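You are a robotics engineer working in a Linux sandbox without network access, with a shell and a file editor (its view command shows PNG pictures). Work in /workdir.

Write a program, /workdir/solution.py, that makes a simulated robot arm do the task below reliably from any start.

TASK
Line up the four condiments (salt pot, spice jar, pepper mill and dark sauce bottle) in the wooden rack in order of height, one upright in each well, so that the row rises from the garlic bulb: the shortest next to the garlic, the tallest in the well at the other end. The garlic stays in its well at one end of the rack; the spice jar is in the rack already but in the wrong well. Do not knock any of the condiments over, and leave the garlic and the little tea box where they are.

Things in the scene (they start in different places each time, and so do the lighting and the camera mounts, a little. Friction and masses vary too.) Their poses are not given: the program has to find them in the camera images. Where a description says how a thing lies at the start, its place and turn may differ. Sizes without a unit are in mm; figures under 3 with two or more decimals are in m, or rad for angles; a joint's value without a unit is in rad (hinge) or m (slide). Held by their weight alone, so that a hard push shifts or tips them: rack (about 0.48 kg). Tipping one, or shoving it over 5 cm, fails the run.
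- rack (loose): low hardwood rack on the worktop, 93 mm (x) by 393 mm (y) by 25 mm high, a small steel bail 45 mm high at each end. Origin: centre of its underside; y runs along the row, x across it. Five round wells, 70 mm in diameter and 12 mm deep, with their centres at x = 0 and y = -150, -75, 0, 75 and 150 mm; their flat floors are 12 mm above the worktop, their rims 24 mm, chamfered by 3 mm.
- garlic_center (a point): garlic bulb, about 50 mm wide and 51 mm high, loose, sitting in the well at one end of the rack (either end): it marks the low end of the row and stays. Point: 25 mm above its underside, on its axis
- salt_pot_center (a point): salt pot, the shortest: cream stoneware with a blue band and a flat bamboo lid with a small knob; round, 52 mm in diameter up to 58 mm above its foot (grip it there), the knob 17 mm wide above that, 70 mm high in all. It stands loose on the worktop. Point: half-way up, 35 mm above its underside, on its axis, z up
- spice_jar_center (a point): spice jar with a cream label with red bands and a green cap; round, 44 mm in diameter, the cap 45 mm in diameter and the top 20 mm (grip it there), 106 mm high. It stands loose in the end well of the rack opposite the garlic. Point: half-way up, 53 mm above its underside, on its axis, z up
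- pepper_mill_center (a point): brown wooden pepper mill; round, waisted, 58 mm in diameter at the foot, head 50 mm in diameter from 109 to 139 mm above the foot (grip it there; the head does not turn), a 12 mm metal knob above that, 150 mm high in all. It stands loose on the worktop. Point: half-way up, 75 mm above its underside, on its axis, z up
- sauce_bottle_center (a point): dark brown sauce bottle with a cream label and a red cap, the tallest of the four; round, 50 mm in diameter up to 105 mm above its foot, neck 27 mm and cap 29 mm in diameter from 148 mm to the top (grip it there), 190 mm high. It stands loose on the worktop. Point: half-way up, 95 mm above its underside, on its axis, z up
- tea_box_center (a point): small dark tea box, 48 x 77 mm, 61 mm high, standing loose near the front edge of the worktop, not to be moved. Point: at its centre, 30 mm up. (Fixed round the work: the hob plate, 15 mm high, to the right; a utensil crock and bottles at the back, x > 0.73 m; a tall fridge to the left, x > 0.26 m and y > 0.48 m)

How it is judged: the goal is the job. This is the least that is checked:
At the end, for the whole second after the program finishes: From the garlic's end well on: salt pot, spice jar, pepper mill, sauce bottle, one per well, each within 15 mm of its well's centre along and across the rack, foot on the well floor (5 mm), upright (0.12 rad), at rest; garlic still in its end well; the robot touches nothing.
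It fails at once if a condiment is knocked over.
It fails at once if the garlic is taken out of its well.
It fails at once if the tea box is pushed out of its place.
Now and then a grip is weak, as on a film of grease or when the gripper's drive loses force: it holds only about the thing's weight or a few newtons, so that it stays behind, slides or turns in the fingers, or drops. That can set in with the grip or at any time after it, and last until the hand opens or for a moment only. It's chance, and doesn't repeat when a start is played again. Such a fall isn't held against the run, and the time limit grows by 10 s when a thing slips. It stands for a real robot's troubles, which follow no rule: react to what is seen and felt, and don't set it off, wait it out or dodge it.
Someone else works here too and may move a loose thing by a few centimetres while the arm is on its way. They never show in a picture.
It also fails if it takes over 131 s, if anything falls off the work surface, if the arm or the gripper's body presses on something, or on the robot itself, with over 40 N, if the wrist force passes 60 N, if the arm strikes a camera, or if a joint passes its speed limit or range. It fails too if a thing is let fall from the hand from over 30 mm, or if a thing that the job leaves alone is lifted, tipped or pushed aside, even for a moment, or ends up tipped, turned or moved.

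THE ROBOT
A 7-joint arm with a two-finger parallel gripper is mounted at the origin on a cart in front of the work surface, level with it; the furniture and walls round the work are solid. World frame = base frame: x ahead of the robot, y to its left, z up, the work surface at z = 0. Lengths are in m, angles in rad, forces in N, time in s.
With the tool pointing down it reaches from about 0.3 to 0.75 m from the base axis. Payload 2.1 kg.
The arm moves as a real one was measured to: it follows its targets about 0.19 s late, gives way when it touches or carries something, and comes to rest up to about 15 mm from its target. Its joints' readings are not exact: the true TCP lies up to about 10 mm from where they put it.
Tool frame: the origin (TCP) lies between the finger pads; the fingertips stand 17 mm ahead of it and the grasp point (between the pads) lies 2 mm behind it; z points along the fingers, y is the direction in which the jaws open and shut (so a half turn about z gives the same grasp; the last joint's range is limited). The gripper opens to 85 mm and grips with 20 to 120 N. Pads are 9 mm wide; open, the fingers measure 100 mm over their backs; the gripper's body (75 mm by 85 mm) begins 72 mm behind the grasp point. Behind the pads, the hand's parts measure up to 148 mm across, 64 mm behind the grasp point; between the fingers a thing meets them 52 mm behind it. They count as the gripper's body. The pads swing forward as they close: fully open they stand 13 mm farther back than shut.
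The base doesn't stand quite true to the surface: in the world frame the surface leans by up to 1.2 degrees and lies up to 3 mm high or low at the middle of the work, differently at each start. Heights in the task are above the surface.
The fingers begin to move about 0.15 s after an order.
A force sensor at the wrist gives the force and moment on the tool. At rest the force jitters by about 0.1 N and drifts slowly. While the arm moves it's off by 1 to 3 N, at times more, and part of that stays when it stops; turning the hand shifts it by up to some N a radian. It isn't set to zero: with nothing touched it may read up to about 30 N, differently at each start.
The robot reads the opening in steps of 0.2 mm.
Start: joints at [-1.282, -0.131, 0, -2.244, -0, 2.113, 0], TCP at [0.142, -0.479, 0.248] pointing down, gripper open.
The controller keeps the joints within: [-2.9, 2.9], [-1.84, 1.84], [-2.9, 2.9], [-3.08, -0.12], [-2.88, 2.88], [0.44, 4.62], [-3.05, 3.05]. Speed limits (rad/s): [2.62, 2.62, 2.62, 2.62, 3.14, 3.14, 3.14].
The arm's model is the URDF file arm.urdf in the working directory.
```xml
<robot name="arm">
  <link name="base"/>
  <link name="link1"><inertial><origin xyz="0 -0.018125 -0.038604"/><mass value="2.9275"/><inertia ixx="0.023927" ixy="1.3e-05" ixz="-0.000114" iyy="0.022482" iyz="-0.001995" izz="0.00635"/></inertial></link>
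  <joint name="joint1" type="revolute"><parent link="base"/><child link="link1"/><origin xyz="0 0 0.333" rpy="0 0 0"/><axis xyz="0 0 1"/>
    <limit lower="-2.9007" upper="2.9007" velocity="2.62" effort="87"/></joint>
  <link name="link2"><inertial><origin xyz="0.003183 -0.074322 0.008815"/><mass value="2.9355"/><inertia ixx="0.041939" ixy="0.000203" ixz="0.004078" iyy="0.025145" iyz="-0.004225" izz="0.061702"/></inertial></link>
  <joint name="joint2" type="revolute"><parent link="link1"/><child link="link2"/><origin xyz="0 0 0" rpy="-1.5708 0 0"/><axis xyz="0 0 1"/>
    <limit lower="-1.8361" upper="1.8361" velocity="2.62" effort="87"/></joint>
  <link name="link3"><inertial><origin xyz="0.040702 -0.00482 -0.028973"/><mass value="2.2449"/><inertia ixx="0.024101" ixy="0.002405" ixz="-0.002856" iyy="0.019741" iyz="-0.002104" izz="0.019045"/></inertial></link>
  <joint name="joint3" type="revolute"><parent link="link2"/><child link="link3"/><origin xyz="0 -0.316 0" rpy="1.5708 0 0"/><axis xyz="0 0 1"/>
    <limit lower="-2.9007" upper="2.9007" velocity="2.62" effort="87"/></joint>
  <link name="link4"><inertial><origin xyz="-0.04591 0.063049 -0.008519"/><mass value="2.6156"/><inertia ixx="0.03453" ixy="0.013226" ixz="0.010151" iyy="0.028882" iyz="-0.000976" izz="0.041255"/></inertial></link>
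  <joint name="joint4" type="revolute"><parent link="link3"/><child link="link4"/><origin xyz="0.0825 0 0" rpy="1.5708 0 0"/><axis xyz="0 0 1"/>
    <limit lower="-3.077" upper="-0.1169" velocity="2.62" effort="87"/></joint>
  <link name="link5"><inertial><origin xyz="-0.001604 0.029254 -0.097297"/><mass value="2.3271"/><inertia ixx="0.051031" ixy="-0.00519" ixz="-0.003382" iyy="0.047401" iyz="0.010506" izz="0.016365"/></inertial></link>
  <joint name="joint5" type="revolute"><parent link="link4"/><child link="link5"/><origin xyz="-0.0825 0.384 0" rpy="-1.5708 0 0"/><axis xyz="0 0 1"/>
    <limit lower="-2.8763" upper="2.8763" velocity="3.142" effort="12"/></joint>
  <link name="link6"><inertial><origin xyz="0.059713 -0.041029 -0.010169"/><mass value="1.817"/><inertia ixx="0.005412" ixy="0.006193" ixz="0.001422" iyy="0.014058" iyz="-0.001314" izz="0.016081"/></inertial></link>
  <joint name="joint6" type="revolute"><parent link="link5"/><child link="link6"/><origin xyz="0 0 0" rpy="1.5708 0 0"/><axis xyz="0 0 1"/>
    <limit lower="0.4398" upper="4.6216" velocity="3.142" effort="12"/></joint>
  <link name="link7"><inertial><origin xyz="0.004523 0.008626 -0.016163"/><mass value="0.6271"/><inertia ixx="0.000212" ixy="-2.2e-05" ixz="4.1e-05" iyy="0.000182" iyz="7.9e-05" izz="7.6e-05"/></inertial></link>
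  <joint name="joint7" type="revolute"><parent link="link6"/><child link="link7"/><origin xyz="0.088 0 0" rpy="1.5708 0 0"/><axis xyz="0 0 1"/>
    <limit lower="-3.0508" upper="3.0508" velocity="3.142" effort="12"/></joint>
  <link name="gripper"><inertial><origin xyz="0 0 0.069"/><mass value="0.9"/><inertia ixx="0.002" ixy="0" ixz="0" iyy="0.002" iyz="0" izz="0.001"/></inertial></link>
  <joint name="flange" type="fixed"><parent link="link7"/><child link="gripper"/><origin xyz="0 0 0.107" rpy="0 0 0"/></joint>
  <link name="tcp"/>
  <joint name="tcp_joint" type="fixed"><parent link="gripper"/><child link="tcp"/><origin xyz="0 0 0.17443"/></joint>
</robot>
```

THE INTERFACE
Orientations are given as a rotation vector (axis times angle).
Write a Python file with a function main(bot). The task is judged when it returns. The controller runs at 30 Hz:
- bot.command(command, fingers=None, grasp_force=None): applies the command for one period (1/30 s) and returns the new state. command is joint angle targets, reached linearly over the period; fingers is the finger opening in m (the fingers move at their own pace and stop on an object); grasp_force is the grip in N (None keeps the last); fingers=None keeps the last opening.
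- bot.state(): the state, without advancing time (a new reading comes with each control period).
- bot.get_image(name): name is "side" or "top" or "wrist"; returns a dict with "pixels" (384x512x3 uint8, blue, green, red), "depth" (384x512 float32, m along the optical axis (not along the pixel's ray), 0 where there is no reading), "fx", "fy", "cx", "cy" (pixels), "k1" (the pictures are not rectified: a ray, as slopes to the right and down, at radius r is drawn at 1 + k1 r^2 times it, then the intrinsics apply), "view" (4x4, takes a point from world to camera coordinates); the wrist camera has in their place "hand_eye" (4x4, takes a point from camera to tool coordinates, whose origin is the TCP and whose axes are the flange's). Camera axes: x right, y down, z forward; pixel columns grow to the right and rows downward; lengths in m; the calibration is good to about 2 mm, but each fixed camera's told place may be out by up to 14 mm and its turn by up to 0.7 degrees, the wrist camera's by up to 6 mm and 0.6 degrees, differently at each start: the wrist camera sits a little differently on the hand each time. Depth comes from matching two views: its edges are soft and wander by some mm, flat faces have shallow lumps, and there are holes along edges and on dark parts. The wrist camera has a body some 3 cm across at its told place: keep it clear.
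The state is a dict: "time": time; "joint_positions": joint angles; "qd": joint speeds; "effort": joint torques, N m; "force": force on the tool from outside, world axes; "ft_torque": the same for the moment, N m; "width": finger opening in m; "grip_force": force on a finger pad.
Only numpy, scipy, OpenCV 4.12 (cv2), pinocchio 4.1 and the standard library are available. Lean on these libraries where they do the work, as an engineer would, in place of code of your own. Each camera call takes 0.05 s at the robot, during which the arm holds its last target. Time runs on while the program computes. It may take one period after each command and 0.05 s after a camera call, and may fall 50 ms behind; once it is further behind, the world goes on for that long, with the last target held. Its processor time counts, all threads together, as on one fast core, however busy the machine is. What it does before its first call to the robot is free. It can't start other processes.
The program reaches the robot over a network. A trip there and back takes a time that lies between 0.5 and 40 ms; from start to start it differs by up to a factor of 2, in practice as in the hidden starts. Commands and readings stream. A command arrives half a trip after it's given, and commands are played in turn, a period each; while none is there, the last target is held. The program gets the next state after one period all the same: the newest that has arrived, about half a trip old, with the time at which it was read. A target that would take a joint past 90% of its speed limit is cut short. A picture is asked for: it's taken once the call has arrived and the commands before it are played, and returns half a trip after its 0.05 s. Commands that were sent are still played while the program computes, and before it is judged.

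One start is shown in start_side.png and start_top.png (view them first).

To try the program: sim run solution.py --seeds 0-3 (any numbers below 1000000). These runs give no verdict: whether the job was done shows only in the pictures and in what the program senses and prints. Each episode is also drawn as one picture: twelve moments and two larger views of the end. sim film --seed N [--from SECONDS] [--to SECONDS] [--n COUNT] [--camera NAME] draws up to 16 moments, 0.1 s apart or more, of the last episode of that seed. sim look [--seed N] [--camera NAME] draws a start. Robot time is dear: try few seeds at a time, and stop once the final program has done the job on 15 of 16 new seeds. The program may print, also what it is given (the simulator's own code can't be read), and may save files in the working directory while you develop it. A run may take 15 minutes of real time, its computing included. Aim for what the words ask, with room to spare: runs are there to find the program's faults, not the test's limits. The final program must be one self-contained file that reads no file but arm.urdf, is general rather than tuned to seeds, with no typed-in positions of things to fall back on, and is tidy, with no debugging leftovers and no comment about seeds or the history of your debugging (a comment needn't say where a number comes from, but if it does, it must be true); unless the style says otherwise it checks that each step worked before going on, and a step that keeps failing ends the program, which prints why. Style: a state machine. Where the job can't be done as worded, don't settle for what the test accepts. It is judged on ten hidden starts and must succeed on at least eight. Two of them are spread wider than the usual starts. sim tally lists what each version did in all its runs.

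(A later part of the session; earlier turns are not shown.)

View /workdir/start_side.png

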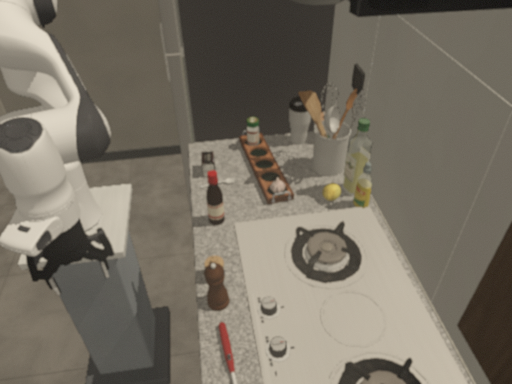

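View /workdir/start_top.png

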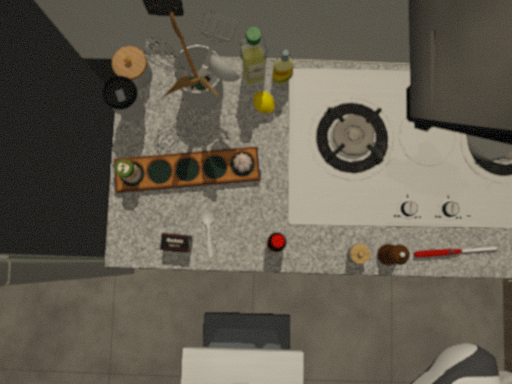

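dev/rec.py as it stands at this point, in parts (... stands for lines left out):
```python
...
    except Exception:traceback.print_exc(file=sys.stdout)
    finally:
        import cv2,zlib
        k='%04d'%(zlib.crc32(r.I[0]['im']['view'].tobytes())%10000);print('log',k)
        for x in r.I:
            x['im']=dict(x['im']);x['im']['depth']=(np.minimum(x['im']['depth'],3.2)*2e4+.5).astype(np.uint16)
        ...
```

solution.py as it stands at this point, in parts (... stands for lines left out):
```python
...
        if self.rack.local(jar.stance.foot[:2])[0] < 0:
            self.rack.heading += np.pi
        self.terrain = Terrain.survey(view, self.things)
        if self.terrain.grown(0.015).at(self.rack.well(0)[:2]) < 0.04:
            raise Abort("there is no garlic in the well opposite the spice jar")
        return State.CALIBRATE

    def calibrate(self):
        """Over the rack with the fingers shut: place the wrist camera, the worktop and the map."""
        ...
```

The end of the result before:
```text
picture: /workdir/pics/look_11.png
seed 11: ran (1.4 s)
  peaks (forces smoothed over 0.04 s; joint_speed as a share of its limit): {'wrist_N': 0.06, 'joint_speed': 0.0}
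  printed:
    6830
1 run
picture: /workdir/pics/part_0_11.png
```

View /workdir/pics/look_11.png

View /workdir/pics/part_0_11.png

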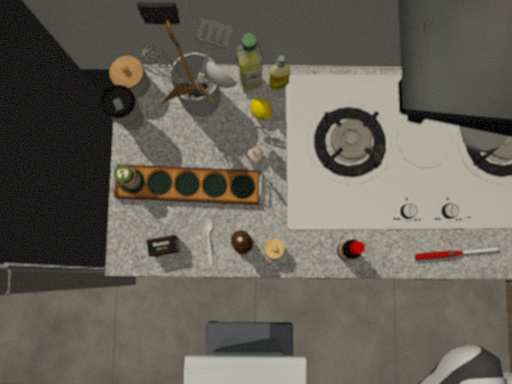

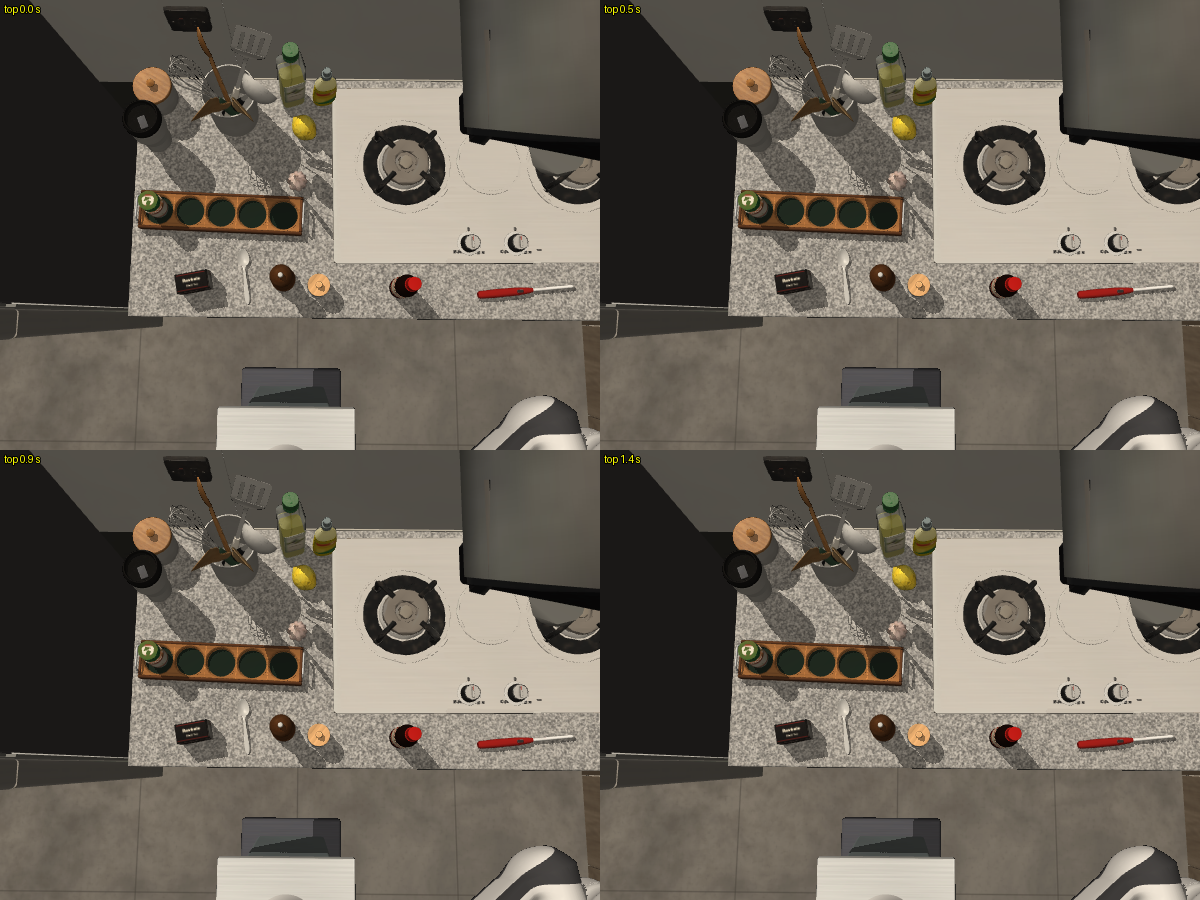

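```bash
cd /workdir; python - <<'E'
exec(open('dev/ed.py').read())
R('''        if self.terrain.grown(0.015).at(self.rack.well(0)[:2]) < 0.04:
            raise Abort("there is no garlic in the well opposite the spice jar")
''','''        if self.terrain.grown(0.015).at(self.rack.well(0)[:2]) < 0.04:
            self.say("the garlic is not in its well, so the job cannot be done as worded: "
                     "leaving it where it is and starting the row from the end opposite the spice jar")
''')
W()
E
sed -i "s/%04d'%(zlib.crc32(r.I\[0\]\['im'\]\['view'\].tobytes())%10000)/%06d'%(zlib.crc32(r.I[0]['im']['view'].tobytes())%1000000)/" dev/rec.py; rm -r dev/log_0820
sim run dev/rec.py --seeds 14,25,19,5 > dev/out.txt; cut -c1-200 dev/out.txt
```

```text
seed 14: ran (73.05 s, 1.71 s of it while the program computed)
  peaks (forces smoothed over 0.04 s; joint_speed as a share of its limit): {'wrist_N': 7.03, 'joint_speed': 0.48}
  printed:
       0.0 s    .survey->CALIBRATE 
       3.4 s    .calibrate->CHOOSE 
       3.4 s  spice jar: fetching it
       3.4 s    .choose->APPROACH foot [597.2 303.9  12. ] lean 0.000 err [-55.4 143.2  -0.1] w 0.0 f 0 pose [ 0.62  0.25  0.25 -1.19  0.02  0.02]
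       4.4 s    .approach->GRASP foot [600.2 302.   12.9] lean 0.005 err [-51.9 140.8  -0.5] w 79.0 f 0 pose [ 0.6   0.3   0.26 -1.15  0.    0.  ]
       7.3 s    .grasp->LIFT foot [597.2 305.1  11.8] lean 0.015 err [-55.  143.9  -1.6] w 42.8 f 64 pose [ 0.6   0.3   0.11 -1.15  0.    0.  ] held [-2.2  0.9 93.1]
       7.4 s    .lift->RECOVER foot [597.2 305.1  11.8] lean 0.015 err [-55.  143.9  -1.6] w 44.0 f 22 pose [ 0.6   0.3   0.11 -1.15  0.    0.  ] held [-2.2  0.9 93.1]
       7.7 s  spice jar: the grip has given way
       7.7 s    .recover->ALIGN foot [597.2 305.   11.9] lean 0.014 err [-55.  143.9  -1.5] w 44.4 f 15 pose [ 0.6   0.3   0.11 -1.15  0.    0.  ] held [-2.2  0.9 93.1]
       7.7 s    .align->LOWER foot [597.3 305.   11.8] lean 0.012 err [-53.  141.4  -0.1] w 44.4 f 15 pose [ 0.6   0.3   0.11 -1.15  0.    0.  ] held [-2.1  0.8 93.1]
       7.7 s    .lower->RELEASE foot [597.3 305.   11.8] lean 0.012 err [-53.  141.4  -0.1] w 44.4 f 15 pose [ 0.6   0.3   0.11 -1.15  0.    0.  ] held [-2.1  0.8 93.1]
       9.2 s  spice jar: gripping it again
       9.2 s    .release->GRASP foot [598.3 304.5  11.6] lean 0.012 err [-52.4 141.4  -0.3] w 68.4 f 0 pose [ 0.6   0.3   0.15 -1.15  0.   -0.  ]
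      12.4 s    .grasp->LIFT foot [597.3 305.   11.8] lean 0.013 err [-53.4 142.   -0. ] w 42.8 f 64 pose [ 0.6   0.3   0.11 -1.15  0.    0.  ] held [-1.2  1.6 94.6]
      13.3 s    .lift->CARRY foot [597.3 305.   11.8] lean 0.013 err [-53.4 142.   -0. ] w 42.8 f 64 pose [ 0.6   0.3   0.13 -1.15  0.    0.  ] held [-1.2  1.6 94.6]
      15.7 s    .carry->ALIGN foot [598.6 304.   42.3] lean 0.010 err [-52.1 140.2  30.1] w 42.8 f 64 pose [ 0.65  0.16  0.14 -1.21 -0.01 -0.01] held [-1.1  0.4 93.2]
      17.5 s    .align->LOWER foot [654.5 162.5  29.1] lean 0.002 err [ 1.2  0.6 18.5] w 42.8 f 64 pose [ 0.65  0.16  0.12 -1.21 -0.01 -0.  ] held [-1.1  0.3 93.2]
      18.7 s    .lower->RELEASE foot [653.7 162.2   9.8] lean 0.008 err [ 0.4  0.3 -0.9] w 42.8 f 65 pose [ 0.65  0.16  0.1  -1.21 -0.01 -0.  ] held [-1.7  0.7 93.1]
      20.1 s  spice jar: in its well, 1.6 mm off centre
      20.1 s    .release->CHOOSE foot [654.7 161.2   9.7] lean 0.009 err [ 1.5 -0.3 -0.7] w 66.8 f 0 pose [ 0.65  0.16  0.15 -1.21 -0.01 -0.01]
      20.1 s  sauce bottle: fetching it
      20.1 s    .choose->APPROACH foot [570.6  58.   -2.4] lean 0.001 err [ -30.2 -244.1  -12.9] w 66.8 f 0 pose [ 0.65  0.16  0.15 -1.21 -0.01 -0.01]
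      21.7 s    .approach->GRASP foot [572.7  53.7  -1.8] lean 0.004 err [ -30.1 -244.1  -12.3] w 63.0 f 0 pose [ 0.57  0.06  0.26 -1.26  0.    0.  ]
      24.3 s    .grasp->LIFT foot [572.4  56.   -2.2] lean 0.004 err [ -30.4 -241.9  -12.7] w 27.2 f 59 pose [ 0.57  0.05  0.17 -1.26  0.    0.  ] held [ -1.    0.2 166.1]
      25.4 s    .lift->CARRY foot [572.4  56.   -2.2] lean 0.004 err [ -30.4 -241.9  -12.7] w 27.2 f 59 pose [ 0.57  0.05  0.21 -1.26  0.    0.  ] held [ -1.    0.2 166.1]
      27.9 s    .carry->CARRY foot [572.4  54.2  44.2] lean 0.002 err [ -29.5 -244.3   33.9] w 27.2 f 59 pose [ 0.53  0.22  0.21 -1.23 -0.   -0.  ] held [ -1.    0.5 166.1]
      30.4 s    .carry->ALIGN foot [527.2 227.1  39.3] lean 0.002 err [-72.7 -73.6  26.9] w 27.2 f 59 pose [ 0.6   0.3   0.21 -1.21  0.    0.  ] held [ -0.6   0.1 166.1]
      32.2 s    .align->LOWER foot [598.6 303.6  33.5] lean 0.003 err [-0.6  0.1 20.9] w 27.2 f 59 pose [ 0.6   0.3   0.2  -1.21 -0.   -0.  ] held [ -0.8   0.3 166.1]
      33.2 s    .lower->RELEASE foot [599.7 304.1  12.1] lean 0.002 err [ 0.4  0.6 -0.4] w 27.2 f 60 pose [ 0.6   0.3   0.18 -1.21 -0.    0.  ] held [ -1.    0.4 166.1]
      34.8 s  sauce bottle: in its well, 1.1 mm off centre
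      34.8 s    .release->CHOOSE foot [600.4 302.9  12.1] lean 0.006 err [ 1.1  0.1 -0.4] w 51.2 f 0 pose [ 0.6   0.3   0.24 -1.22  0.   -0.01]
      34.8 s  pepper mill: fetching it
      34.8 s    .choose->APPROACH foot [ 417.1 -185.8    0. ] lean 0.000 err [-208.2 -418.2  -12.5] w 51.2 f 0 pose [ 0.6   0.3   0.24 -1.22  0.   -0.01]
      37.0 s    .approach->GRASP foot [ 414.2 -188.6   -2.2] lean 0.026 err [-211.2 -421.   -14.7] w 83.6 f 0 pose [ 0.42 -0.19  0.26 -1.26  0.    0.  ]
      40.5 s    .grasp->LIFT foot [ 414.5 -184.8   -2.8] lean 0.027 err [-210.8 -417.3  -15.3] w 44.8 f 61 pose [ 0.42 -0.19  0.12 -1.26  0.    0.  ] held [ -3.2   3.6 120.7]
      41.6 s    .lift->CARRY foot [ 414.5 -184.8   -2.8] lean 0.027 err [-210.8 -417.3  -15.3] w 44.5 f 62 pose [ 0.42 -0.19  0.16 -1.26  0.    0.  ] held [ -3.2   3.6 120.7]
      45.7 s    .carry->CARRY foot [ 416.2 -182.1   41.5] lean 0.049 err [-209.2 -414.6   29. ] w 44.5 f 62 pose [ 0.55  0.16  0.16 -1.23 -0.04 -0.01] held [ -4.4  -0.2 120.7]
      47.4 s    .carry->ALIGN foot [550.2 163.4  39.2] lean 0.011 err [-76.1 -67.8  27.8] w 44.5 f 62 pose [ 0.63  0.23  0.17 -1.22 -0.05 -0.02] held [ -4.3  -0.2 120.7]
      47.5 s    .align->LOWER foot [626.3 231.7  44.1] lean 0.003 err [ 0.1 -1.  32.3] w 44.5 f 62 pose [ 0.63  0.23  0.17 -1.22 -0.05 -0.02] held [ -4.5  -0.4 120.8]
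      49.0 s    .lower->RELEASE foot [626.7 233.4  11. ] lean 0.009 err [ 0.5  0.7 -0.8] w 44.5 f 63 pose [ 0.63  0.23  0.13 -1.22 -0.05 -0.01] held [ -5.3   0.6 120.6]
      50.5 s  pepper mill: in its well, 1.1 mm off centre
      50.5 s    .release->CHOOSE foot [627.4 232.4  10.8] lean 0.015 err [ 1.1  0.  -0.8] w 68.5 f 0 pose [ 0.63  0.24  0.2  -1.22 -0.05 -0.02]
      50.5 s  salt pot: fetching it
      50.5 s    .choose->APPROACH foot [ 407.1 -366.9   -0.6] lean 0.012 err [-271.8 -458.7  -12.2] w 68.5 f 0 pose [ 0.63  0.24  0.2  -1.22 -0.05 -0.02]
      53.5 s    .approach->GRASP foot [ 406.  -371.2   -2.5] lean 0.021 err [-272.8 -463.   -14.2] w 85.1 f 0 pose [ 0.41 -0.37  0.26 -1.26  0.    0.  ]
      57.2 s    .grasp->LIFT foot [ 408.6 -366.8   -3.4] lean 0.018 err [-270.3 -458.6  -15. ] w 50.2 f 62 pose [ 0.41 -0.37  0.04 -1.26  0.    0.  ] held [-1.8  0.6 40.4]
      58.3 s    .lift->CARRY foot [ 408.6 -366.8   -3.4] lean 0.018 err [-270.3 -458.6  -15. ] w 50.2 f 62 pose [ 0.41 -0.37  0.08 -1.26  0.    0.  ] held [-1.8  0.6 40.4]
      63.0 s    .carry->CARRY foot [ 407.8 -366.1   43.6] lean 0.014 err [-271.1 -457.9   32. ] w 50.2 f 62 pose [ 0.56  0.06  0.08 -1.22  0.   -0.01] held [-1.4  1.  39.3]
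      64.8 s    .carry->ALIGN foot [565.1  57.4  38.9] lean 0.003 err [-114.5  -33.2   29.2] w 50.2 f 62 pose [ 0.68  0.09  0.12 -1.21  0.   -0.02] held [-1.3  1.  39.3]
      64.8 s    .align->LOWER foot [680.6  89.4  76.6] lean 0.007 err [-0.2 -1.7 67. ] w 50.2 f 62 pose [ 0.68  0.09  0.12 -1.21  0.   -0.02] held [-1.3  0.9 39.4]
      67.5 s    .lower->RELEASE foot [681.3  90.5   9.2] lean 0.001 err [ 0.5 -0.6 -0.4] w 50.2 f 63 pose [ 0.68  0.09  0.05 -1.21  0.   -0.01] held [-1.3  1.1 39.3]
      69.0 s  salt pot: in its well, 2.5 mm off centre
      69.0 s    .release->CHOOSE foot [682.   89.3   9.3] lean 0.002 err [ 1.5 -2.  -0.2] w 74.3 f 0 pose [ 0.68  0.09  0.12 -1.21  0.   -0.02]
      69.0 s    .choose->INSPECT foot [682.   89.3   9.3] lean 0.002 err [ 1.5 -2.  -0.2] w 74.3 f 0 pose [ 0.68  0.09  0.12 -1.21  0.   -0.02]
      71.5 s    .inspect->DONE foot [683.6  86.   12.5] lean 0.002 err [ 2.2 -1.8  0.6] w 85.1 f 0 pose [0.64 0.2  0.29 0.36 0.   0.  ]
      71.5 s  the row is complete
    log 955351
seed 25: ran (62.16 s, 1.57 s of it while the program computed)
  peaks (forces smoothed over 0.04 s; joint_speed as a share of its limit): {'wrist_N': 6.19, 'joint_speed': 0.48}
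  printed:
       0.0 s    .survey->CALIBRATE 
       3.2 s    .calibrate->CHOOSE 
       3.2 s  spice jar: fetching it
       3.2 s    .choose->APPROACH foot [715.6 -26.5  12. ] lean 0.000 err [  23.2 -153.1   -0. ] w 0.0 f 0 pose [ 0.67  0.06  0.25 -1.47  0.02 -0.  ]
       4.5 s    .approach->GRASP foot [707.7 -25.2  10.6] lean 0.001 err [  14.3 -150.7   -0. ] w 79.0 f 0 pose [ 0.72 -0.03  0.26 -1.38  0.    0.  ]
       7.4 s    .grasp->LIFT foot [707.6 -21.6  10.5] lean 0.007 err [  14.2 -147.1   -0.1] w 42.8 f 64 pose [ 0.71 -0.02  0.1  -1.38  0.    0.  ] held [-1.6  0.1 92.9]
       8.4 s    .lift->CARRY foot [707.6 -21.6  10.5] lean 0.007 err [  14.2 -147.1   -0.1] w 42.8 f 64 pose [ 0.71 -0.02  0.13 -1.38  0.    0.  ] held [-1.6  0.1 92.9]
      11.1 s    .carry->ALIGN foot [708.5 -22.3  43.8] lean 0.004 err [  15.8 -150.1   33.1] w 42.8 f 64 pose [ 0.69  0.13  0.14 -1.16 -0.   -0.  ] held [-1.2  0.  92. ]
      11.2 s    .align->LOWER foot [693.8 129.5  44.6] lean 0.007 err [ 2.5  0.8 31.9] w 42.8 f 64 pose [ 0.69  0.13  0.14 -1.16 -0.   -0.  ] held [-1.1 -0.4 92. ]
      12.8 s    .lower->RELEASE foot [693.6 129.6  12.1] lean 0.006 err [ 2.3  0.9 -0.6] w 42.8 f 64 pose [ 0.69  0.13  0.1  -1.16 -0.    0.  ] held [-1.8 -0.3 91.9]
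      14.3 s  spice jar: in its well, 2.8 mm off centre
      14.3 s    .release->CHOOSE foot [693.8 128.3  11.9] lean 0.008 err [ 2.7 -0.6 -0.6] w 66.8 f 0 pose [ 0.69  0.13  0.16 -1.16 -0.    0.  ]
      14.3 s  sauce bottle: fetching it
      14.3 s    .choose->APPROACH foot [525.2 -56.6  -2. ] lean 0.016 err [-183.2  -36.5  -14.5] w 66.8 f 0 pose [ 0.69  0.13  0.16 -1.16 -0.    0.  ]
      16.2 s    .approach->GRASP foot [526.3 -61.3  -0.6] lean 0.002 err [-182.1  -41.2  -13.1] w 63.0 f 0 pose [ 0.53 -0.06  0.26 -1.38  0.    0.  ]
      18.8 s    .grasp->LIFT foot [526.2 -59.1  -1. ] lean 0.002 err [-182.2  -39.   -13.6] w 27.2 f 60 pose [ 0.53 -0.06  0.17 -1.38  0.    0.  ] held [ -1.7   0.3 166.1]
      19.8 s    .lift->CARRY foot [526.2 -59.1  -1. ] lean 0.002 err [-182.2  -39.   -13.6] w 27.2 f 60 pose [ 0.53 -0.06  0.21 -1.38  0.    0.  ] held [ -1.7   0.3 166.1]
      21.4 s    .carry->CARRY foot [525.9 -59.5  43.8] lean 0.001 err [-182.5  -39.4   31.3] w 27.2 f 60 pose [ 0.61 -0.03  0.21 -1.41 -0.   -0.  ] held [ -1.7   0.5 166.1]
      23.0 s    .carry->ALIGN foot [607.6 -25.6  39.4] lean 0.003 err [-102.2   -2.3   28.1] w 27.2 f 60 pose [ 0.71 -0.02  0.21 -1.46 -0.   -0.  ] held [ -1.6   0.6 166.2]
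      23.0 s    .align->LOWER foot [711.8 -23.6  47.2] lean 0.003 err [ 1.5 -1.1 36.2] w 27.2 f 60 pose [ 0.71 -0.02  0.21 -1.46 -0.   -0.  ] held [ -1.6   0.4 166.2]
      24.6 s    .lower->RELEASE foot [711.5 -21.8  10.9] lean 0.001 err [ 1.2  0.7 -0.2] w 27.2 f 60 pose [ 0.71 -0.02  0.18 -1.46 -0.    0.  ] held [ -1.6   0.8 166.2]
      26.2 s  sauce bottle: in its well, 1.7 mm off centre
      26.2 s    .release->CHOOSE foot [711.7 -23.2  10.8] lean 0.005 err [ 1.6 -0.5 -0.1] w 51.2 f 0 pose [ 0.71 -0.02  0.24 -1.45 -0.   -0.01]
      26.2 s  pepper mill: fetching it
      26.2 s    .choose->APPROACH foot [ 412.6 -225.2   -0.5] lean 0.003 err [-289.1 -277.   -11.4] w 51.2 f 0 pose [ 0.71 -0.02  0.24 -1.45 -0.   -0.01]
      28.0 s    .approach->GRASP foot [ 412.1 -230.1   -2.1] lean 0.020 err [-289.6 -281.9  -12.9] w 83.6 f 0 pose [ 0.41 -0.22  0.26 -1.49  0.    0.  ]
      31.0 s    .grasp->LIFT foot [ 412.9 -226.8   -2.4] lean 0.024 err [-288.8 -278.5  -13.3] w 45.0 f 61 pose [ 0.42 -0.23  0.12 -1.49  0.    0.  ] held [ -1.7   3.  119.2]
      32.1 s    .lift->CARRY foot [ 412.9 -226.8   -2.4] lean 0.024 err [-288.8 -278.5  -13.3] w 45.0 f 61 pose [ 0.42 -0.23  0.16 -1.49  0.    0.  ] held [ -1.7   3.  119.2]
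      36.2 s    .carry->CARRY foot [ 412.6 -228.8   44. ] lean 0.021 err [-289.1 -280.6   33.2] w 45.0 f 61 pose [ 0.59  0.04  0.16 -1.94 -0.01 -0.02] held [ -0.8   2.7 118.5]
      37.9 s    .carry->ALIGN foot [593.9  45.4  39.2] lean 0.002 err [-107.1   -8.7   26.3] w 45.0 f 61 pose [ 0.7   0.05  0.17 -2.06 -0.01 -0.02] held [ -0.8   2.6 118.6]
      37.9 s    .align->LOWER foot [700.5  53.6  46.8] lean 0.004 err [-1.1 -0.7 34.5] w 45.0 f 61 pose [ 0.7   0.05  0.17 -2.06 -0.01 -0.02] held [ -0.7   2.7 118.8]
      39.4 s    .lower->RELEASE foot [703.1  54.4  11.7] lean 0.005 err [ 1.5  0.1 -0.6] w 45.0 f 61 pose [ 0.7   0.05  0.13 -2.06 -0.01 -0.02] held [ -0.9   2.6 118.7]
      41.0 s  pepper mill: in its well, 1.4 mm off centre
      41.0 s    .release->CHOOSE foot [703.   53.6  11.3] lean 0.018 err [ 1.4 -0.  -0.9] w 69.0 f 0 pose [ 0.7   0.05  0.2  -2.06 -0.01 -0.02]
      41.0 s  salt pot: fetching it
      41.0 s    .choose->APPROACH foot [ 409.9 -341.5   -1.5] lean 0.002 err [-274.8 -544.2  -13.7] w 69.0 f 0 pose [ 0.7   0.05  0.2  -2.06 -0.01 -0.02]
      43.4 s    .approach->GRASP foot [ 408.2 -344.2   -2.4] lean 0.018 err [-276.6 -546.9  -14.6] w 85.1 f 0 pose [ 0.41 -0.34  0.26 -1.49  0.    0.  ]
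      46.7 s    .grasp->LIFT foot [ 411.1 -339.9   -3.1] lean 0.010 err [-273.6 -542.6  -15.3] w 50.2 f 62 pose [ 0.41 -0.34  0.04 -1.49  0.    0.  ] held [-1.3  0.4 38.9]
      47.8 s    .lift->CARRY foot [ 411.1 -339.9   -3.1] lean 0.010 err [-273.6 -542.6  -15.3] w 50.2 f 62 pose [ 0.41 -0.34  0.08 -1.49  0.    0.  ] held [-1.3  0.4 38.9]
      53.0 s    .carry->CARRY foot [ 410.  -340.7   44.7] lean 0.013 err [-274.8 -543.4   32.5] w 50.2 f 62 pose [ 0.59  0.17  0.08 -1.46  0.   -0.01] held [-0.9  1.  38.1]
      54.8 s    .carry->ALIGN foot [589.8 166.5  38.8] lean 0.003 err [-91.3 -38.3  25.8] w 50.2 f 62 pose [ 0.68  0.2   0.09 -1.46  0.   -0.01] held [-0.8  0.9 38.1]
      54.8 s    .align->LOWER foot [681.  204.6  51.7] lean 0.002 err [-0.7 -0.9 38.5] w 50.2 f 62 pose [ 0.68  0.2   0.09 -1.46  0.   -0.01] held [-0.8  0.9 38.2]
      56.5 s    .lower->RELEASE foot [683.7 206.3  13.3] lean 0.010 err [2.  0.8 0.2] w 50.2 f 63 pose [ 0.68  0.2   0.05 -1.46 -0.   -0.01] held [-1.3  1.  38.1]
      58.0 s  salt pot: in its well, 2.8 mm off centre
      58.0 s    .release->CHOOSE foot [684.3 204.8  13.2] lean 0.005 err [ 2.7 -0.5  0.1] w 74.3 f 0 pose [ 0.68  0.21  0.12 -1.46  0.   -0.01]
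      58.0 s    .choose->INSPECT foot [684.3 204.8  13.2] lean 0.005 err [ 2.7 -0.5  0.1] w 74.3 f 0 pose [ 0.68  0.21  0.12 -1.46  0.   -0.01]
      60.7 s    .inspect->DONE foot [688.8 198.6  11. ] lean 0.015 err [ 3.7  0.8 -0.9] w 85.1 f 0 pose [0.69 0.09 0.29 0.12 0.   0.  ]
      60.7 s  the row is complete
    log 937171
seed 19: ran (67.28 s, 1.43 s of it while the program computed)
  peaks (forces smoothed over 0.04 s; joint_speed as a share of its limit): {'wrist_N': 8.3, 'joint_speed': 0.63}
  printed:
       0.0 s    .survey->CALIBRATE 
       3.4 s    .calibrate->CHOOSE 
       3.4 s  spice jar: fetching it
       3.4 s    .choose->APPROACH foot [609.6 310.6  12. ] lean 0.000 err [ -1.9 153.2  -0.1] w 0.0 f 0 pose [ 0.63  0.26  0.24 -1.61 -0.01  0.03]
       4.3 s    .approach->GRASP foot [617.2 311.1  12.6] lean 0.002 err [  6.9 153.4   0.1] w 79.0 f 0 pose [ 0.61  0.31  0.26 -1.61  0.    0.  ]
       7.5 s    .grasp->LIFT foot [614.3 313.9  12.7] lean 0.017 err [  3.9 156.2   0.2] w 42.8 f 64 pose [ 0.61  0.31  0.11 -1.61  0.    0.  ] held [-1.5  1.6 93.5]
       8.4 s    .lift->CARRY foot [614.3 313.9  12.7] lean 0.017 err [  3.9 156.2   0.2] w 42.8 f 64 pose [ 0.61  0.31  0.13 -1.61  0.    0.  ] held [-1.5  1.6 93.5]
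      11.3 s    .carry->ALIGN foot [615.5 314.5  43.8] lean 0.014 err [  7.2 154.6  31.7] w 42.8 f 64 pose [ 0.61  0.16  0.14 -1.62 -0.01 -0.  ] held [-1.8  0.5 91.9]
      13.1 s    .align->LOWER foot [613.4 157.9  30.7] lean 0.001 err [ 1.4  0.2 18.4] w 42.8 f 64 pose [ 0.61  0.16  0.12 -1.62 -0.01  0.  ] held [-2.   0.6 91.8]
      14.3 s    .lower->RELEASE foot [613.7 158.1  12. ] lean 0.007 err [ 1.7  0.4 -0.3] w 42.8 f 65 pose [ 0.61  0.16  0.1  -1.62 -0.01 -0.  ] held [-2.3  0.5 91.8]
      15.8 s  spice jar: in its well, 2.4 mm off centre
      15.8 s    .release->CHOOSE foot [614.6 157.2  11.6] lean 0.006 err [ 2.4 -0.1 -0.2] w 66.8 f 0 pose [ 0.61  0.16  0.15 -1.62 -0.01 -0.  ]
      15.8 s  sauce bottle: fetching it
      15.8 s    .choose->APPROACH foot [467.7 -29.4   5.6] lean 0.000 err [-151.9 -336.5   -6.1] w 66.8 f 0 pose [ 0.61  0.16  0.15 -1.62 -0.01 -0.  ]
      17.5 s    .approach->GRASP foot [469.8 -30.    1.9] lean 0.007 err [-154.  -330.4  -10.5] w 63.0 f 0 pose [ 0.47 -0.03  0.26 -1.61  0.    0.  ]
      20.0 s    .grasp->LIFT foot [469.8 -28.    1.8] lean 0.000 err [-154.1 -328.5  -10.6] w 27.2 f 60 pose [ 0.47 -0.03  0.17 -1.61  0.    0.  ] held [ -1.2   0.7 166.1]
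      21.0 s    .lift->CARRY foot [469.8 -28.    1.8] lean 0.000 err [-154.1 -328.5  -10.6] w 27.2 f 60 pose [ 0.47 -0.03  0.21 -1.61  0.    0.  ] held [ -1.2   0.7 166.1]
      24.4 s    .carry->CARRY foot [470.  -27.   43.1] lean 0.003 err [-153.3 -328.3   30.8] w 27.2 f 59 pose [ 0.54  0.24  0.22 -1.62 -0.    0.  ] held [ -1.1   0.5 166. ]
      26.1 s    .carry->ALIGN foot [539.6 241.8  49. ] lean 0.001 err [-79.1 -64.9  36.1] w 27.2 f 59 pose [ 0.62  0.31  0.22 -1.62  0.    0.  ] held [ -0.9   0.5 166.1]
      27.9 s    .align->LOWER foot [617.3 309.8  31.6] lean 0.004 err [ 0.   0.8 18.9] w 27.2 f 59 pose [ 0.62  0.31  0.2  -1.62 -0.    0.  ] held [ -1.1   0.5 166.2]
      29.1 s    .lower->RELEASE foot [618.5 309.1  12.9] lean 0.005 err [1.2 0.1 0.3] w 27.2 f 60 pose [ 0.62  0.31  0.17 -1.62 -0.    0.  ] held [ -1.2   0.6 166.2]
      30.6 s  sauce bottle: in its well, 1.5 mm off centre
      30.6 s    .release->CHOOSE foot [619.1 307.8  12.6] lean 0.003 err [ 1.5 -0.3  0.6] w 51.2 f 0 pose [ 0.62  0.31  0.24 -1.62  0.   -0.01]
      30.6 s  salt pot: fetching it
      30.6 s    .choose->APPROACH foot [ 447.7 -285.4    0.9] lean 0.000 err [-158.2 -368.8  -11.1] w 51.2 f 0 pose [ 0.62  0.31  0.24 -1.62  0.   -0.01]
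      33.5 s    .approach->GRASP foot [ 441.8 -292.8    2. ] lean 0.036 err [-164.1 -376.2  -10. ] w 85.1 f 0 pose [ 0.45 -0.29  0.26  0.58  0.    0.  ]
      37.2 s    .grasp->LIFT foot [ 443.7 -287.5    2. ] lean 0.029 err [-162.2 -370.9  -10. ] w 50.2 f 62 pose [ 0.44 -0.29  0.04  0.69  0.    0.  ] held [-0.2 -2.  39.7]
      38.2 s    .lift->CARRY foot [ 443.7 -287.5    2. ] lean 0.029 err [-162.2 -370.9  -10. ] w 50.2 f 62 pose [ 0.44 -0.29  0.08  0.69  0.    0.  ] held [-0.2 -2.  39.7]
      41.6 s    .carry->CARRY foot [ 445.7 -287.3   43.8] lean 0.026 err [-160.2 -370.8   31.9] w 50.2 f 62 pose [ 0.51  0.04  0.08 -0.9  -0.02 -0.  ] held [-0.   0.2 38.6]
      43.4 s    .carry->ALIGN foot [505.9  35.1  39.8] lean 0.014 err [-103.7  -45.2   27.7] w 50.2 f 62 pose [ 0.61  0.08  0.08 -1.32 -0.03 -0.01] held [ 0.   0.5 38.7]
      43.5 s    .align->LOWER foot [611.2  80.7  43.9] lean 0.002 err [ 1.7 -1.2 32. ] w 50.2 f 62 pose [ 0.61  0.08  0.08 -1.32 -0.03 -0.01] held [ 0.   0.6 38.7]
      45.0 s    .lower->RELEASE foot [610.4  82.   12. ] lean 0.002 err [0.9 0.2 0.1] w 50.2 f 63 pose [ 0.61  0.08  0.05 -1.32 -0.03 -0.01] held [ 0.1  0.7 38.6]
      46.5 s  salt pot: in its well, 1.6 mm off centre
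      46.5 s    .release->CHOOSE foot [610.9  81.3  11.8] lean 0.003 err [ 1.4 -0.6  0. ] w 74.3 f 0 pose [ 0.61  0.09  0.12 -1.32 -0.03 -0.01]
      46.5 s  pepper mill: fetching it
      46.5 s    .choose->APPROACH foot [ 415.  -387.9    5.2] lean 0.037 err [-201.4 -619.7   -6.5] w 74.3 f 0 pose [ 0.61  0.09  0.12 -1.32 -0.03 -0.01]
      49.3 s    .approach->GRASP foot [ 414.  -390.6    2.3] lean 0.034 err [-202.4 -622.3   -9.5] w 83.6 f 0 pose [ 0.42 -0.38  0.26 -1.61  0.    0.  ]
      52.2 s    .grasp->LIFT foot [ 415.2 -387.9    2.5] lean 0.026 err [-201.2 -619.6   -9.3] w 45.2 f 61 pose [ 0.42 -0.39  0.12 -1.61  0.    0.  ] held [  1.4   2.  119. ]
      53.2 s    .lift->CARRY foot [ 415.2 -387.9    2.5] lean 0.026 err [-201.2 -619.6   -9.3] w 45.2 f 61 pose [ 0.42 -0.39  0.16 -1.61  0.    0.  ] held [  1.4   2.  119. ]
      58.7 s    .carry->CARRY foot [ 417.6 -387.2   44.3] lean 0.021 err [-198.8 -619.    32.6] w 45.2 f 61 pose [ 0.52  0.18  0.16 -1.62  0.02 -0.  ] held [  2.1   0.9 118.2]
      60.6 s    .carry->ALIGN foot [521.2 178.5  38.9] lean 0.005 err [-93.7 -52.6  25.9] w 45.2 f 61 pose [ 0.62  0.23  0.16 -1.62  0.02 -0.01] held [  2.3   0.8 118.2]
      60.6 s    .align->LOWER foot [616.7 231.8  46.2] lean 0.004 err [ 1.9  0.7 33.2] w 45.2 f 61 pose [ 0.62  0.23  0.16 -1.62  0.02 -0.01] held [  2.4   0.7 118.2]
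      62.3 s    .lower->RELEASE foot [616.6 230.4  12.1] lean 0.008 err [ 1.7 -0.7 -0.9] w 45.2 f 62 pose [ 0.62  0.23  0.12 -1.62  0.02 -0.  ] held [  2.9   0.6 118.2]
      63.9 s  pepper mill: in its well, 3.8 mm off centre
      63.9 s    .release->CHOOSE foot [617.9 230.7  11.9] lean 0.018 err [ 3.6 -1.3 -0.1] w 69.2 f 0 pose [ 0.62  0.23  0.2  -1.62  0.02 -0.01]
      63.9 s    .choose->INSPECT foot [617.9 230.7  11.9] lean 0.018 err [ 3.6 -1.3 -0.1] w 69.2 f 0 pose [ 0.62  0.23  0.2  -1.62  0.02 -0.01]
      65.9 s    .inspect->DONE foot [609.9  78.   13. ] lean 0.012 err [ 2.5 -1.2  0.8] w 85.1 f 0 pose [ 0.61  0.19  0.29 -0.05  0.    0.  ]
      65.9 s  the row is complete
    log 980608
seed 5: ran (69.49 s, 1.58 s of it while the program computed)
  peaks (forces smoothed over 0.04 s; joint_speed as a share of its limit): {'wrist_N': 8.43, 'joint_speed': 0.45}
  printed:
       0.0 s    .survey->CALIBRATE 
       3.2 s    .calibrate->CHOOSE 
       3.2 s  spice jar: fetching it
       3.2 s    .choose->APPROACH foot [594.6 286.3  12. ] lean 0.000 err [ -8.4 154.4  -0.1] w 0.0 f 0 pose [ 0.59  0.22  0.25 -1.47 -0.01  0.02]
       4.1 s    .approach->GRASP foot [588.6 286.6  12.2] lean 0.014 err [-13.  153.8  -0.2] w 79.0 f 0 pose [ 0.59  0.29  0.26 -1.49  0.    0.  ]
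       7.4 s    .grasp->LIFT foot [586.3 289.3  12.3] lean 0.015 err [-15.2 156.5  -0.2] w 42.6 f 63 pose [ 0.59  0.29  0.11 -1.49  0.    0.  ] held [-1.3  1.8 94.3]
       8.3 s    .lift->CARRY foot [586.3 289.3  12.3] lean 0.015 err [-15.2 156.5  -0.2] w 42.6 f 63 pose [ 0.59  0.29  0.13 -1.49  0.    0.  ] held [-1.3  1.8 94.3]
      10.6 s    .carry->ALIGN foot [586.8 289.4  42.5] lean 0.007 err [-12.7 154.7  30.3] w 42.6 f 63 pose [ 0.6   0.13  0.14 -1.51 -0.01 -0.  ] held [-1.6  0.5 93.1]
      11.7 s    .align->LOWER foot [602.9 134.2  30.3] lean 0.005 err [ 0.   1.3 19.4] w 42.6 f 63 pose [ 0.6   0.13  0.12 -1.51 -0.01 -0.  ] held [-2.   0.3 93.1]
      12.7 s    .lower->RELEASE foot [605.7 133.3  10.3] lean 0.003 err [ 2.8  0.4 -0.7] w 42.6 f 64 pose [ 0.6   0.13  0.1  -1.51 -0.01 -0.  ] held [-2.3  0.4 93.1]
      14.2 s  spice jar: in its well, 3.1 mm off centre
      14.2 s    .release->CHOOSE foot [606.  131.6  10.1] lean 0.004 err [ 2.9 -1.  -0.5] w 66.6 f 0 pose [ 0.6   0.13  0.15 -1.51 -0.01 -0.  ]
      14.2 s  sauce bottle: fetching it
      14.2 s    .choose->APPROACH foot [511.5 -52.2   4.4] lean 0.000 err [ -81.5 -334.4   -6.2] w 66.6 f 0 pose [ 0.6   0.13  0.15 -1.51 -0.01 -0.  ]
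      15.8 s    .approach->GRASP foot [515.2 -58.4  -1.3] lean 0.011 err [ -81.  -334.2  -11. ] w 63.0 f 0 pose [ 0.51 -0.05  0.26 -1.49  0.    0.  ]
      18.5 s    .grasp->LIFT foot [514.6 -55.8  -1.7] lean 0.004 err [ -81.7 -331.6  -11.4] w 27.2 f 60 pose [ 0.52 -0.06  0.17 -1.49  0.    0.  ] held [ -1.1   1.  166.2]
      19.6 s    .lift->CARRY foot [514.6 -55.8  -1.7] lean 0.004 err [ -81.7 -331.6  -11.4] w 27.2 f 59 pose [ 0.52 -0.06  0.21 -1.49  0.    0.  ] held [ -1.1   1.  166.2]
      22.8 s    .carry->CARRY foot [515.2 -54.6  43.8] lean 0.003 err [ -80.6 -331.4   34.3] w 27.2 f 59 pose [ 0.51  0.21  0.21 -1.5   0.   -0.  ] held [ -1.1   0.6 166.2]
      24.5 s    .carry->ALIGN foot [511.2 211.3  39.2] lean 0.001 err [-80.9 -70.   26.4] w 27.2 f 59 pose [ 0.59  0.28  0.21 -1.5   0.   -0.  ] held [ -1.    0.5 166.2]
      25.6 s    .align->LOWER foot [591.1 284.2  30.8] lean 0.005 err [-0.4  0.2 18.6] w 27.2 f 59 pose [ 0.59  0.28  0.2  -1.5   0.    0.  ] held [ -1.1   0.6 166.4]
      26.8 s    .lower->RELEASE foot [592.4 284.2  12.3] lean 0.002 err [1.  0.2 0. ] w 27.2 f 60 pose [ 0.59  0.28  0.17 -1.5   0.   -0.  ] held [ -1.1   0.8 166.3]
      28.3 s  sauce bottle: in its well, 1.9 mm off centre
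      28.3 s    .release->CHOOSE foot [593.4 282.8  12.1] lean 0.001 err [ 1.9  0.1 -0.2] w 51.2 f 0 pose [ 0.59  0.28  0.24 -1.5   0.01 -0.01]
      28.3 s  salt pot: fetching it
      28.3 s    .choose->APPROACH foot [ 431.6 -114.6   -0.6] lean 0.001 err [-174.3 -172.8  -12.9] w 51.2 f 0 pose [ 0.59  0.28  0.24 -1.5   0.01 -0.01]
      30.5 s    .approach->GRASP foot [ 432.4 -118.8   -0.4] lean 0.017 err [-173.6 -177.   -12.7] w 85.1 f 0 pose [ 0.43 -0.11  0.26 -1.15  0.    0.  ]
      33.8 s    .grasp->LIFT foot [ 431.7 -113.7   -1.3] lean 0.007 err [-174.3 -171.9  -13.6] w 50.2 f 62 pose [ 0.43 -0.11  0.04 -1.03  0.    0.  ] held [-2.1  0.7 39. ]
      34.8 s    .lift->CARRY foot [ 431.7 -113.7   -1.3] lean 0.007 err [-174.3 -171.9  -13.6] w 50.2 f 62 pose [ 0.43 -0.11  0.08 -1.03  0.    0.  ] held [-2.1  0.7 39. ]
      36.8 s    .carry->CARRY foot [ 431.9 -111.9   43.5] lean 0.004 err [-174.1 -170.1   31.2] w 50.2 f 62 pose [ 0.51  0.01  0.08 -1.49 -0.   -0.  ] held [-1.5  0.4 38.1]
      39.1 s    .carry->ALIGN foot [507.5  13.8  39.9] lean 0.003 err [-100.8  -42.8   29.6] w 50.2 f 62 pose [ 0.61  0.06  0.08 -1.81 -0.   -0.  ] held [-1.5  0.2 38.1]
      39.1 s    .align->LOWER foot [609.7  57.6  45.6] lean 0.008 err [ 0.9 -0.4 35.8] w 50.2 f 62 pose [ 0.61  0.06  0.08 -1.81 -0.   -0.  ] held [-1.5  0.6 38.2]
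      40.7 s    .lower->RELEASE foot [610.   57.8   9.8] lean 0.005 err [ 1.2 -0.3  0. ] w 50.2 f 63 pose [ 0.61  0.06  0.05 -1.81 -0.01 -0.01] held [-1.6  0.4 38.2]
      42.3 s  salt pot: in its well, 2.2 mm off centre
      42.3 s    .release->CHOOSE foot [610.7  56.5   9.7] lean 0.002 err [ 1.9 -1.1 -0.1] w 74.3 f 0 pose [ 0.61  0.06  0.12 -1.81 -0.01 -0.01]
      42.3 s  pepper mill: fetching it
      42.3 s    .choose->APPROACH foot [ 431.8 -228.6    0. ] lean 0.003 err [-166.8 -435.9   -9.7] w 74.3 f 0 pose [ 0.61  0.06  0.12 -1.81 -0.01 -0.01]
      44.4 s    .approach->GRASP foot [ 432.9 -234.2   -1.6] lean 0.008 err [-165.7 -441.4  -11.3] w 83.6 f 0 pose [ 0.43 -0.23  0.26 -1.49  0.    0.  ]
      47.4 s    .grasp->LIFT foot [ 433.5 -230.7   -1.9] lean 0.009 err [-165.1 -438.   -11.7] w 45.2 f 61 pose [ 0.43 -0.23  0.12 -1.49  0.    0.  ] held [ -2.   -0.4 119.4]
      47.9 s    .lift->RECOVER foot [ 433.5 -230.7   -1.9] lean 0.009 err [-165.1 -438.   -11.7] w 46.9 f 22 pose [ 0.43 -0.23  0.15 -1.49  0.    0.  ] held [ -2.   -0.4 119.4]
      48.2 s  pepper mill: the grip has given way
      48.2 s    .recover->ALIGN foot [ 427.5 -230.2   31. ] lean 0.052 err [-171.1 -437.4   21.2] w 44.8 f 64 pose [ 0.43 -0.23  0.15 -1.49  0.    0.  ] held [ -1.6   6.4 122.2]
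      49.7 s    .align->LOWER foot [ 428.2 -229.    32.4] lean 0.005 err [-170.4 -436.2   22.7] w 44.8 f 64 pose [ 0.43 -0.23  0.15 -1.49  0.   -0.05] held [ -1.8   6.3 122.2]
      51.2 s    .lower->RELEASE foot [ 429.4 -230.1   -1.8] lean 0.004 err [-169.2 -437.4  -11.5] w 44.8 f 65 pose [ 0.43 -0.23  0.12 -1.49 -0.   -0.05] held [ -2.    6.3 122.2]
      52.7 s  pepper mill: gripping it again
      52.7 s    .release->GRASP foot [ 428.9 -232.2   -1.7] lean 0.008 err [-169.7 -439.4  -11.5] w 68.8 f 0 pose [ 0.43 -0.23  0.19 -1.49 -0.   -0.06]
      55.8 s    .grasp->LIFT foot [ 429.6 -230.6   -1.7] lean 0.010 err [-169.  -437.8  -11.5] w 45.2 f 61 pose [ 0.43 -0.23  0.12 -1.49  0.    0.  ] held [ -2.3   0.2 120.6]
      56.8 s    .lift->CARRY foot [ 429.6 -230.6   -1.7] lean 0.010 err [-169.  -437.8  -11.5] w 46.1 f 38 pose [ 0.43 -0.23  0.16 -1.49  0.    0.  ] held [ -2.3   0.2 120.6]
      60.9 s    .carry->CARRY foot [ 424.9 -229.1   41.3] lean 0.036 err [-173.6 -436.3   31.5] w 44.8 f 65 pose [ 0.51  0.16  0.16 -1.5  -0.   -0.03] held [ -1.8   4.4 120.4]
      62.6 s    .carry->ALIGN foot [509.7 159.7  38.7] lean 0.010 err [-87.2 -47.1  26.4] w 44.8 f 65 pose [ 0.6   0.21  0.17 -1.5  -0.01 -0.04] held [ -2.2   4.6 120.9]
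      62.7 s    .align->LOWER foot [598.4 207.9  47.4] lean 0.001 err [ 1.2 -1.6 35.7] w 44.8 f 65 pose [ 0.6   0.21  0.17 -1.5  -0.01 -0.04] held [ -2.3   4.6 120.8]
      64.3 s    .lower->RELEASE foot [599.1 209.8  11.5] lean 0.005 err [ 1.9  0.2 -0.2] w 44.8 f 66 pose [ 0.6   0.21  0.13 -1.5  -0.01 -0.04] held [ -2.4   4.6 120.8]
      65.9 s  pepper mill: in its well, 2.8 mm off centre
      65.9 s    .release->CHOOSE foot [599.9 209.1  11.2] lean 0.019 err [ 2.6  0.9 -0.4] w 68.8 f 0 pose [ 0.6   0.21  0.2  -1.5  -0.   -0.04]
      65.9 s    .choose->INSPECT foot [599.9 209.1  11.2] lean 0.019 err [ 2.6  0.9 -0.4] w 68.8 f 0 pose [ 0.6   0.21  0.2  -1.5  -0.   -0.04]
      68.0 s    .inspect->DONE foot [610.7  55.   11.6] lean 0.010 err [ 2.3 -0.9  0.1] w 85.1 f 0 pose [0.6  0.17 0.29 0.07 0.   0.  ]
      68.0 s  the row is complete
    log 093262
seed 5 drawn, picture: /workdir/pics/film_37_5.png
seed 14 drawn, picture: /workdir/pics/film_37_14.png
seed 19 drawn, picture: /workdir/pics/film_37_19.png
seed 25 drawn, picture: /workdir/pics/film_37_25.png
4 run
```

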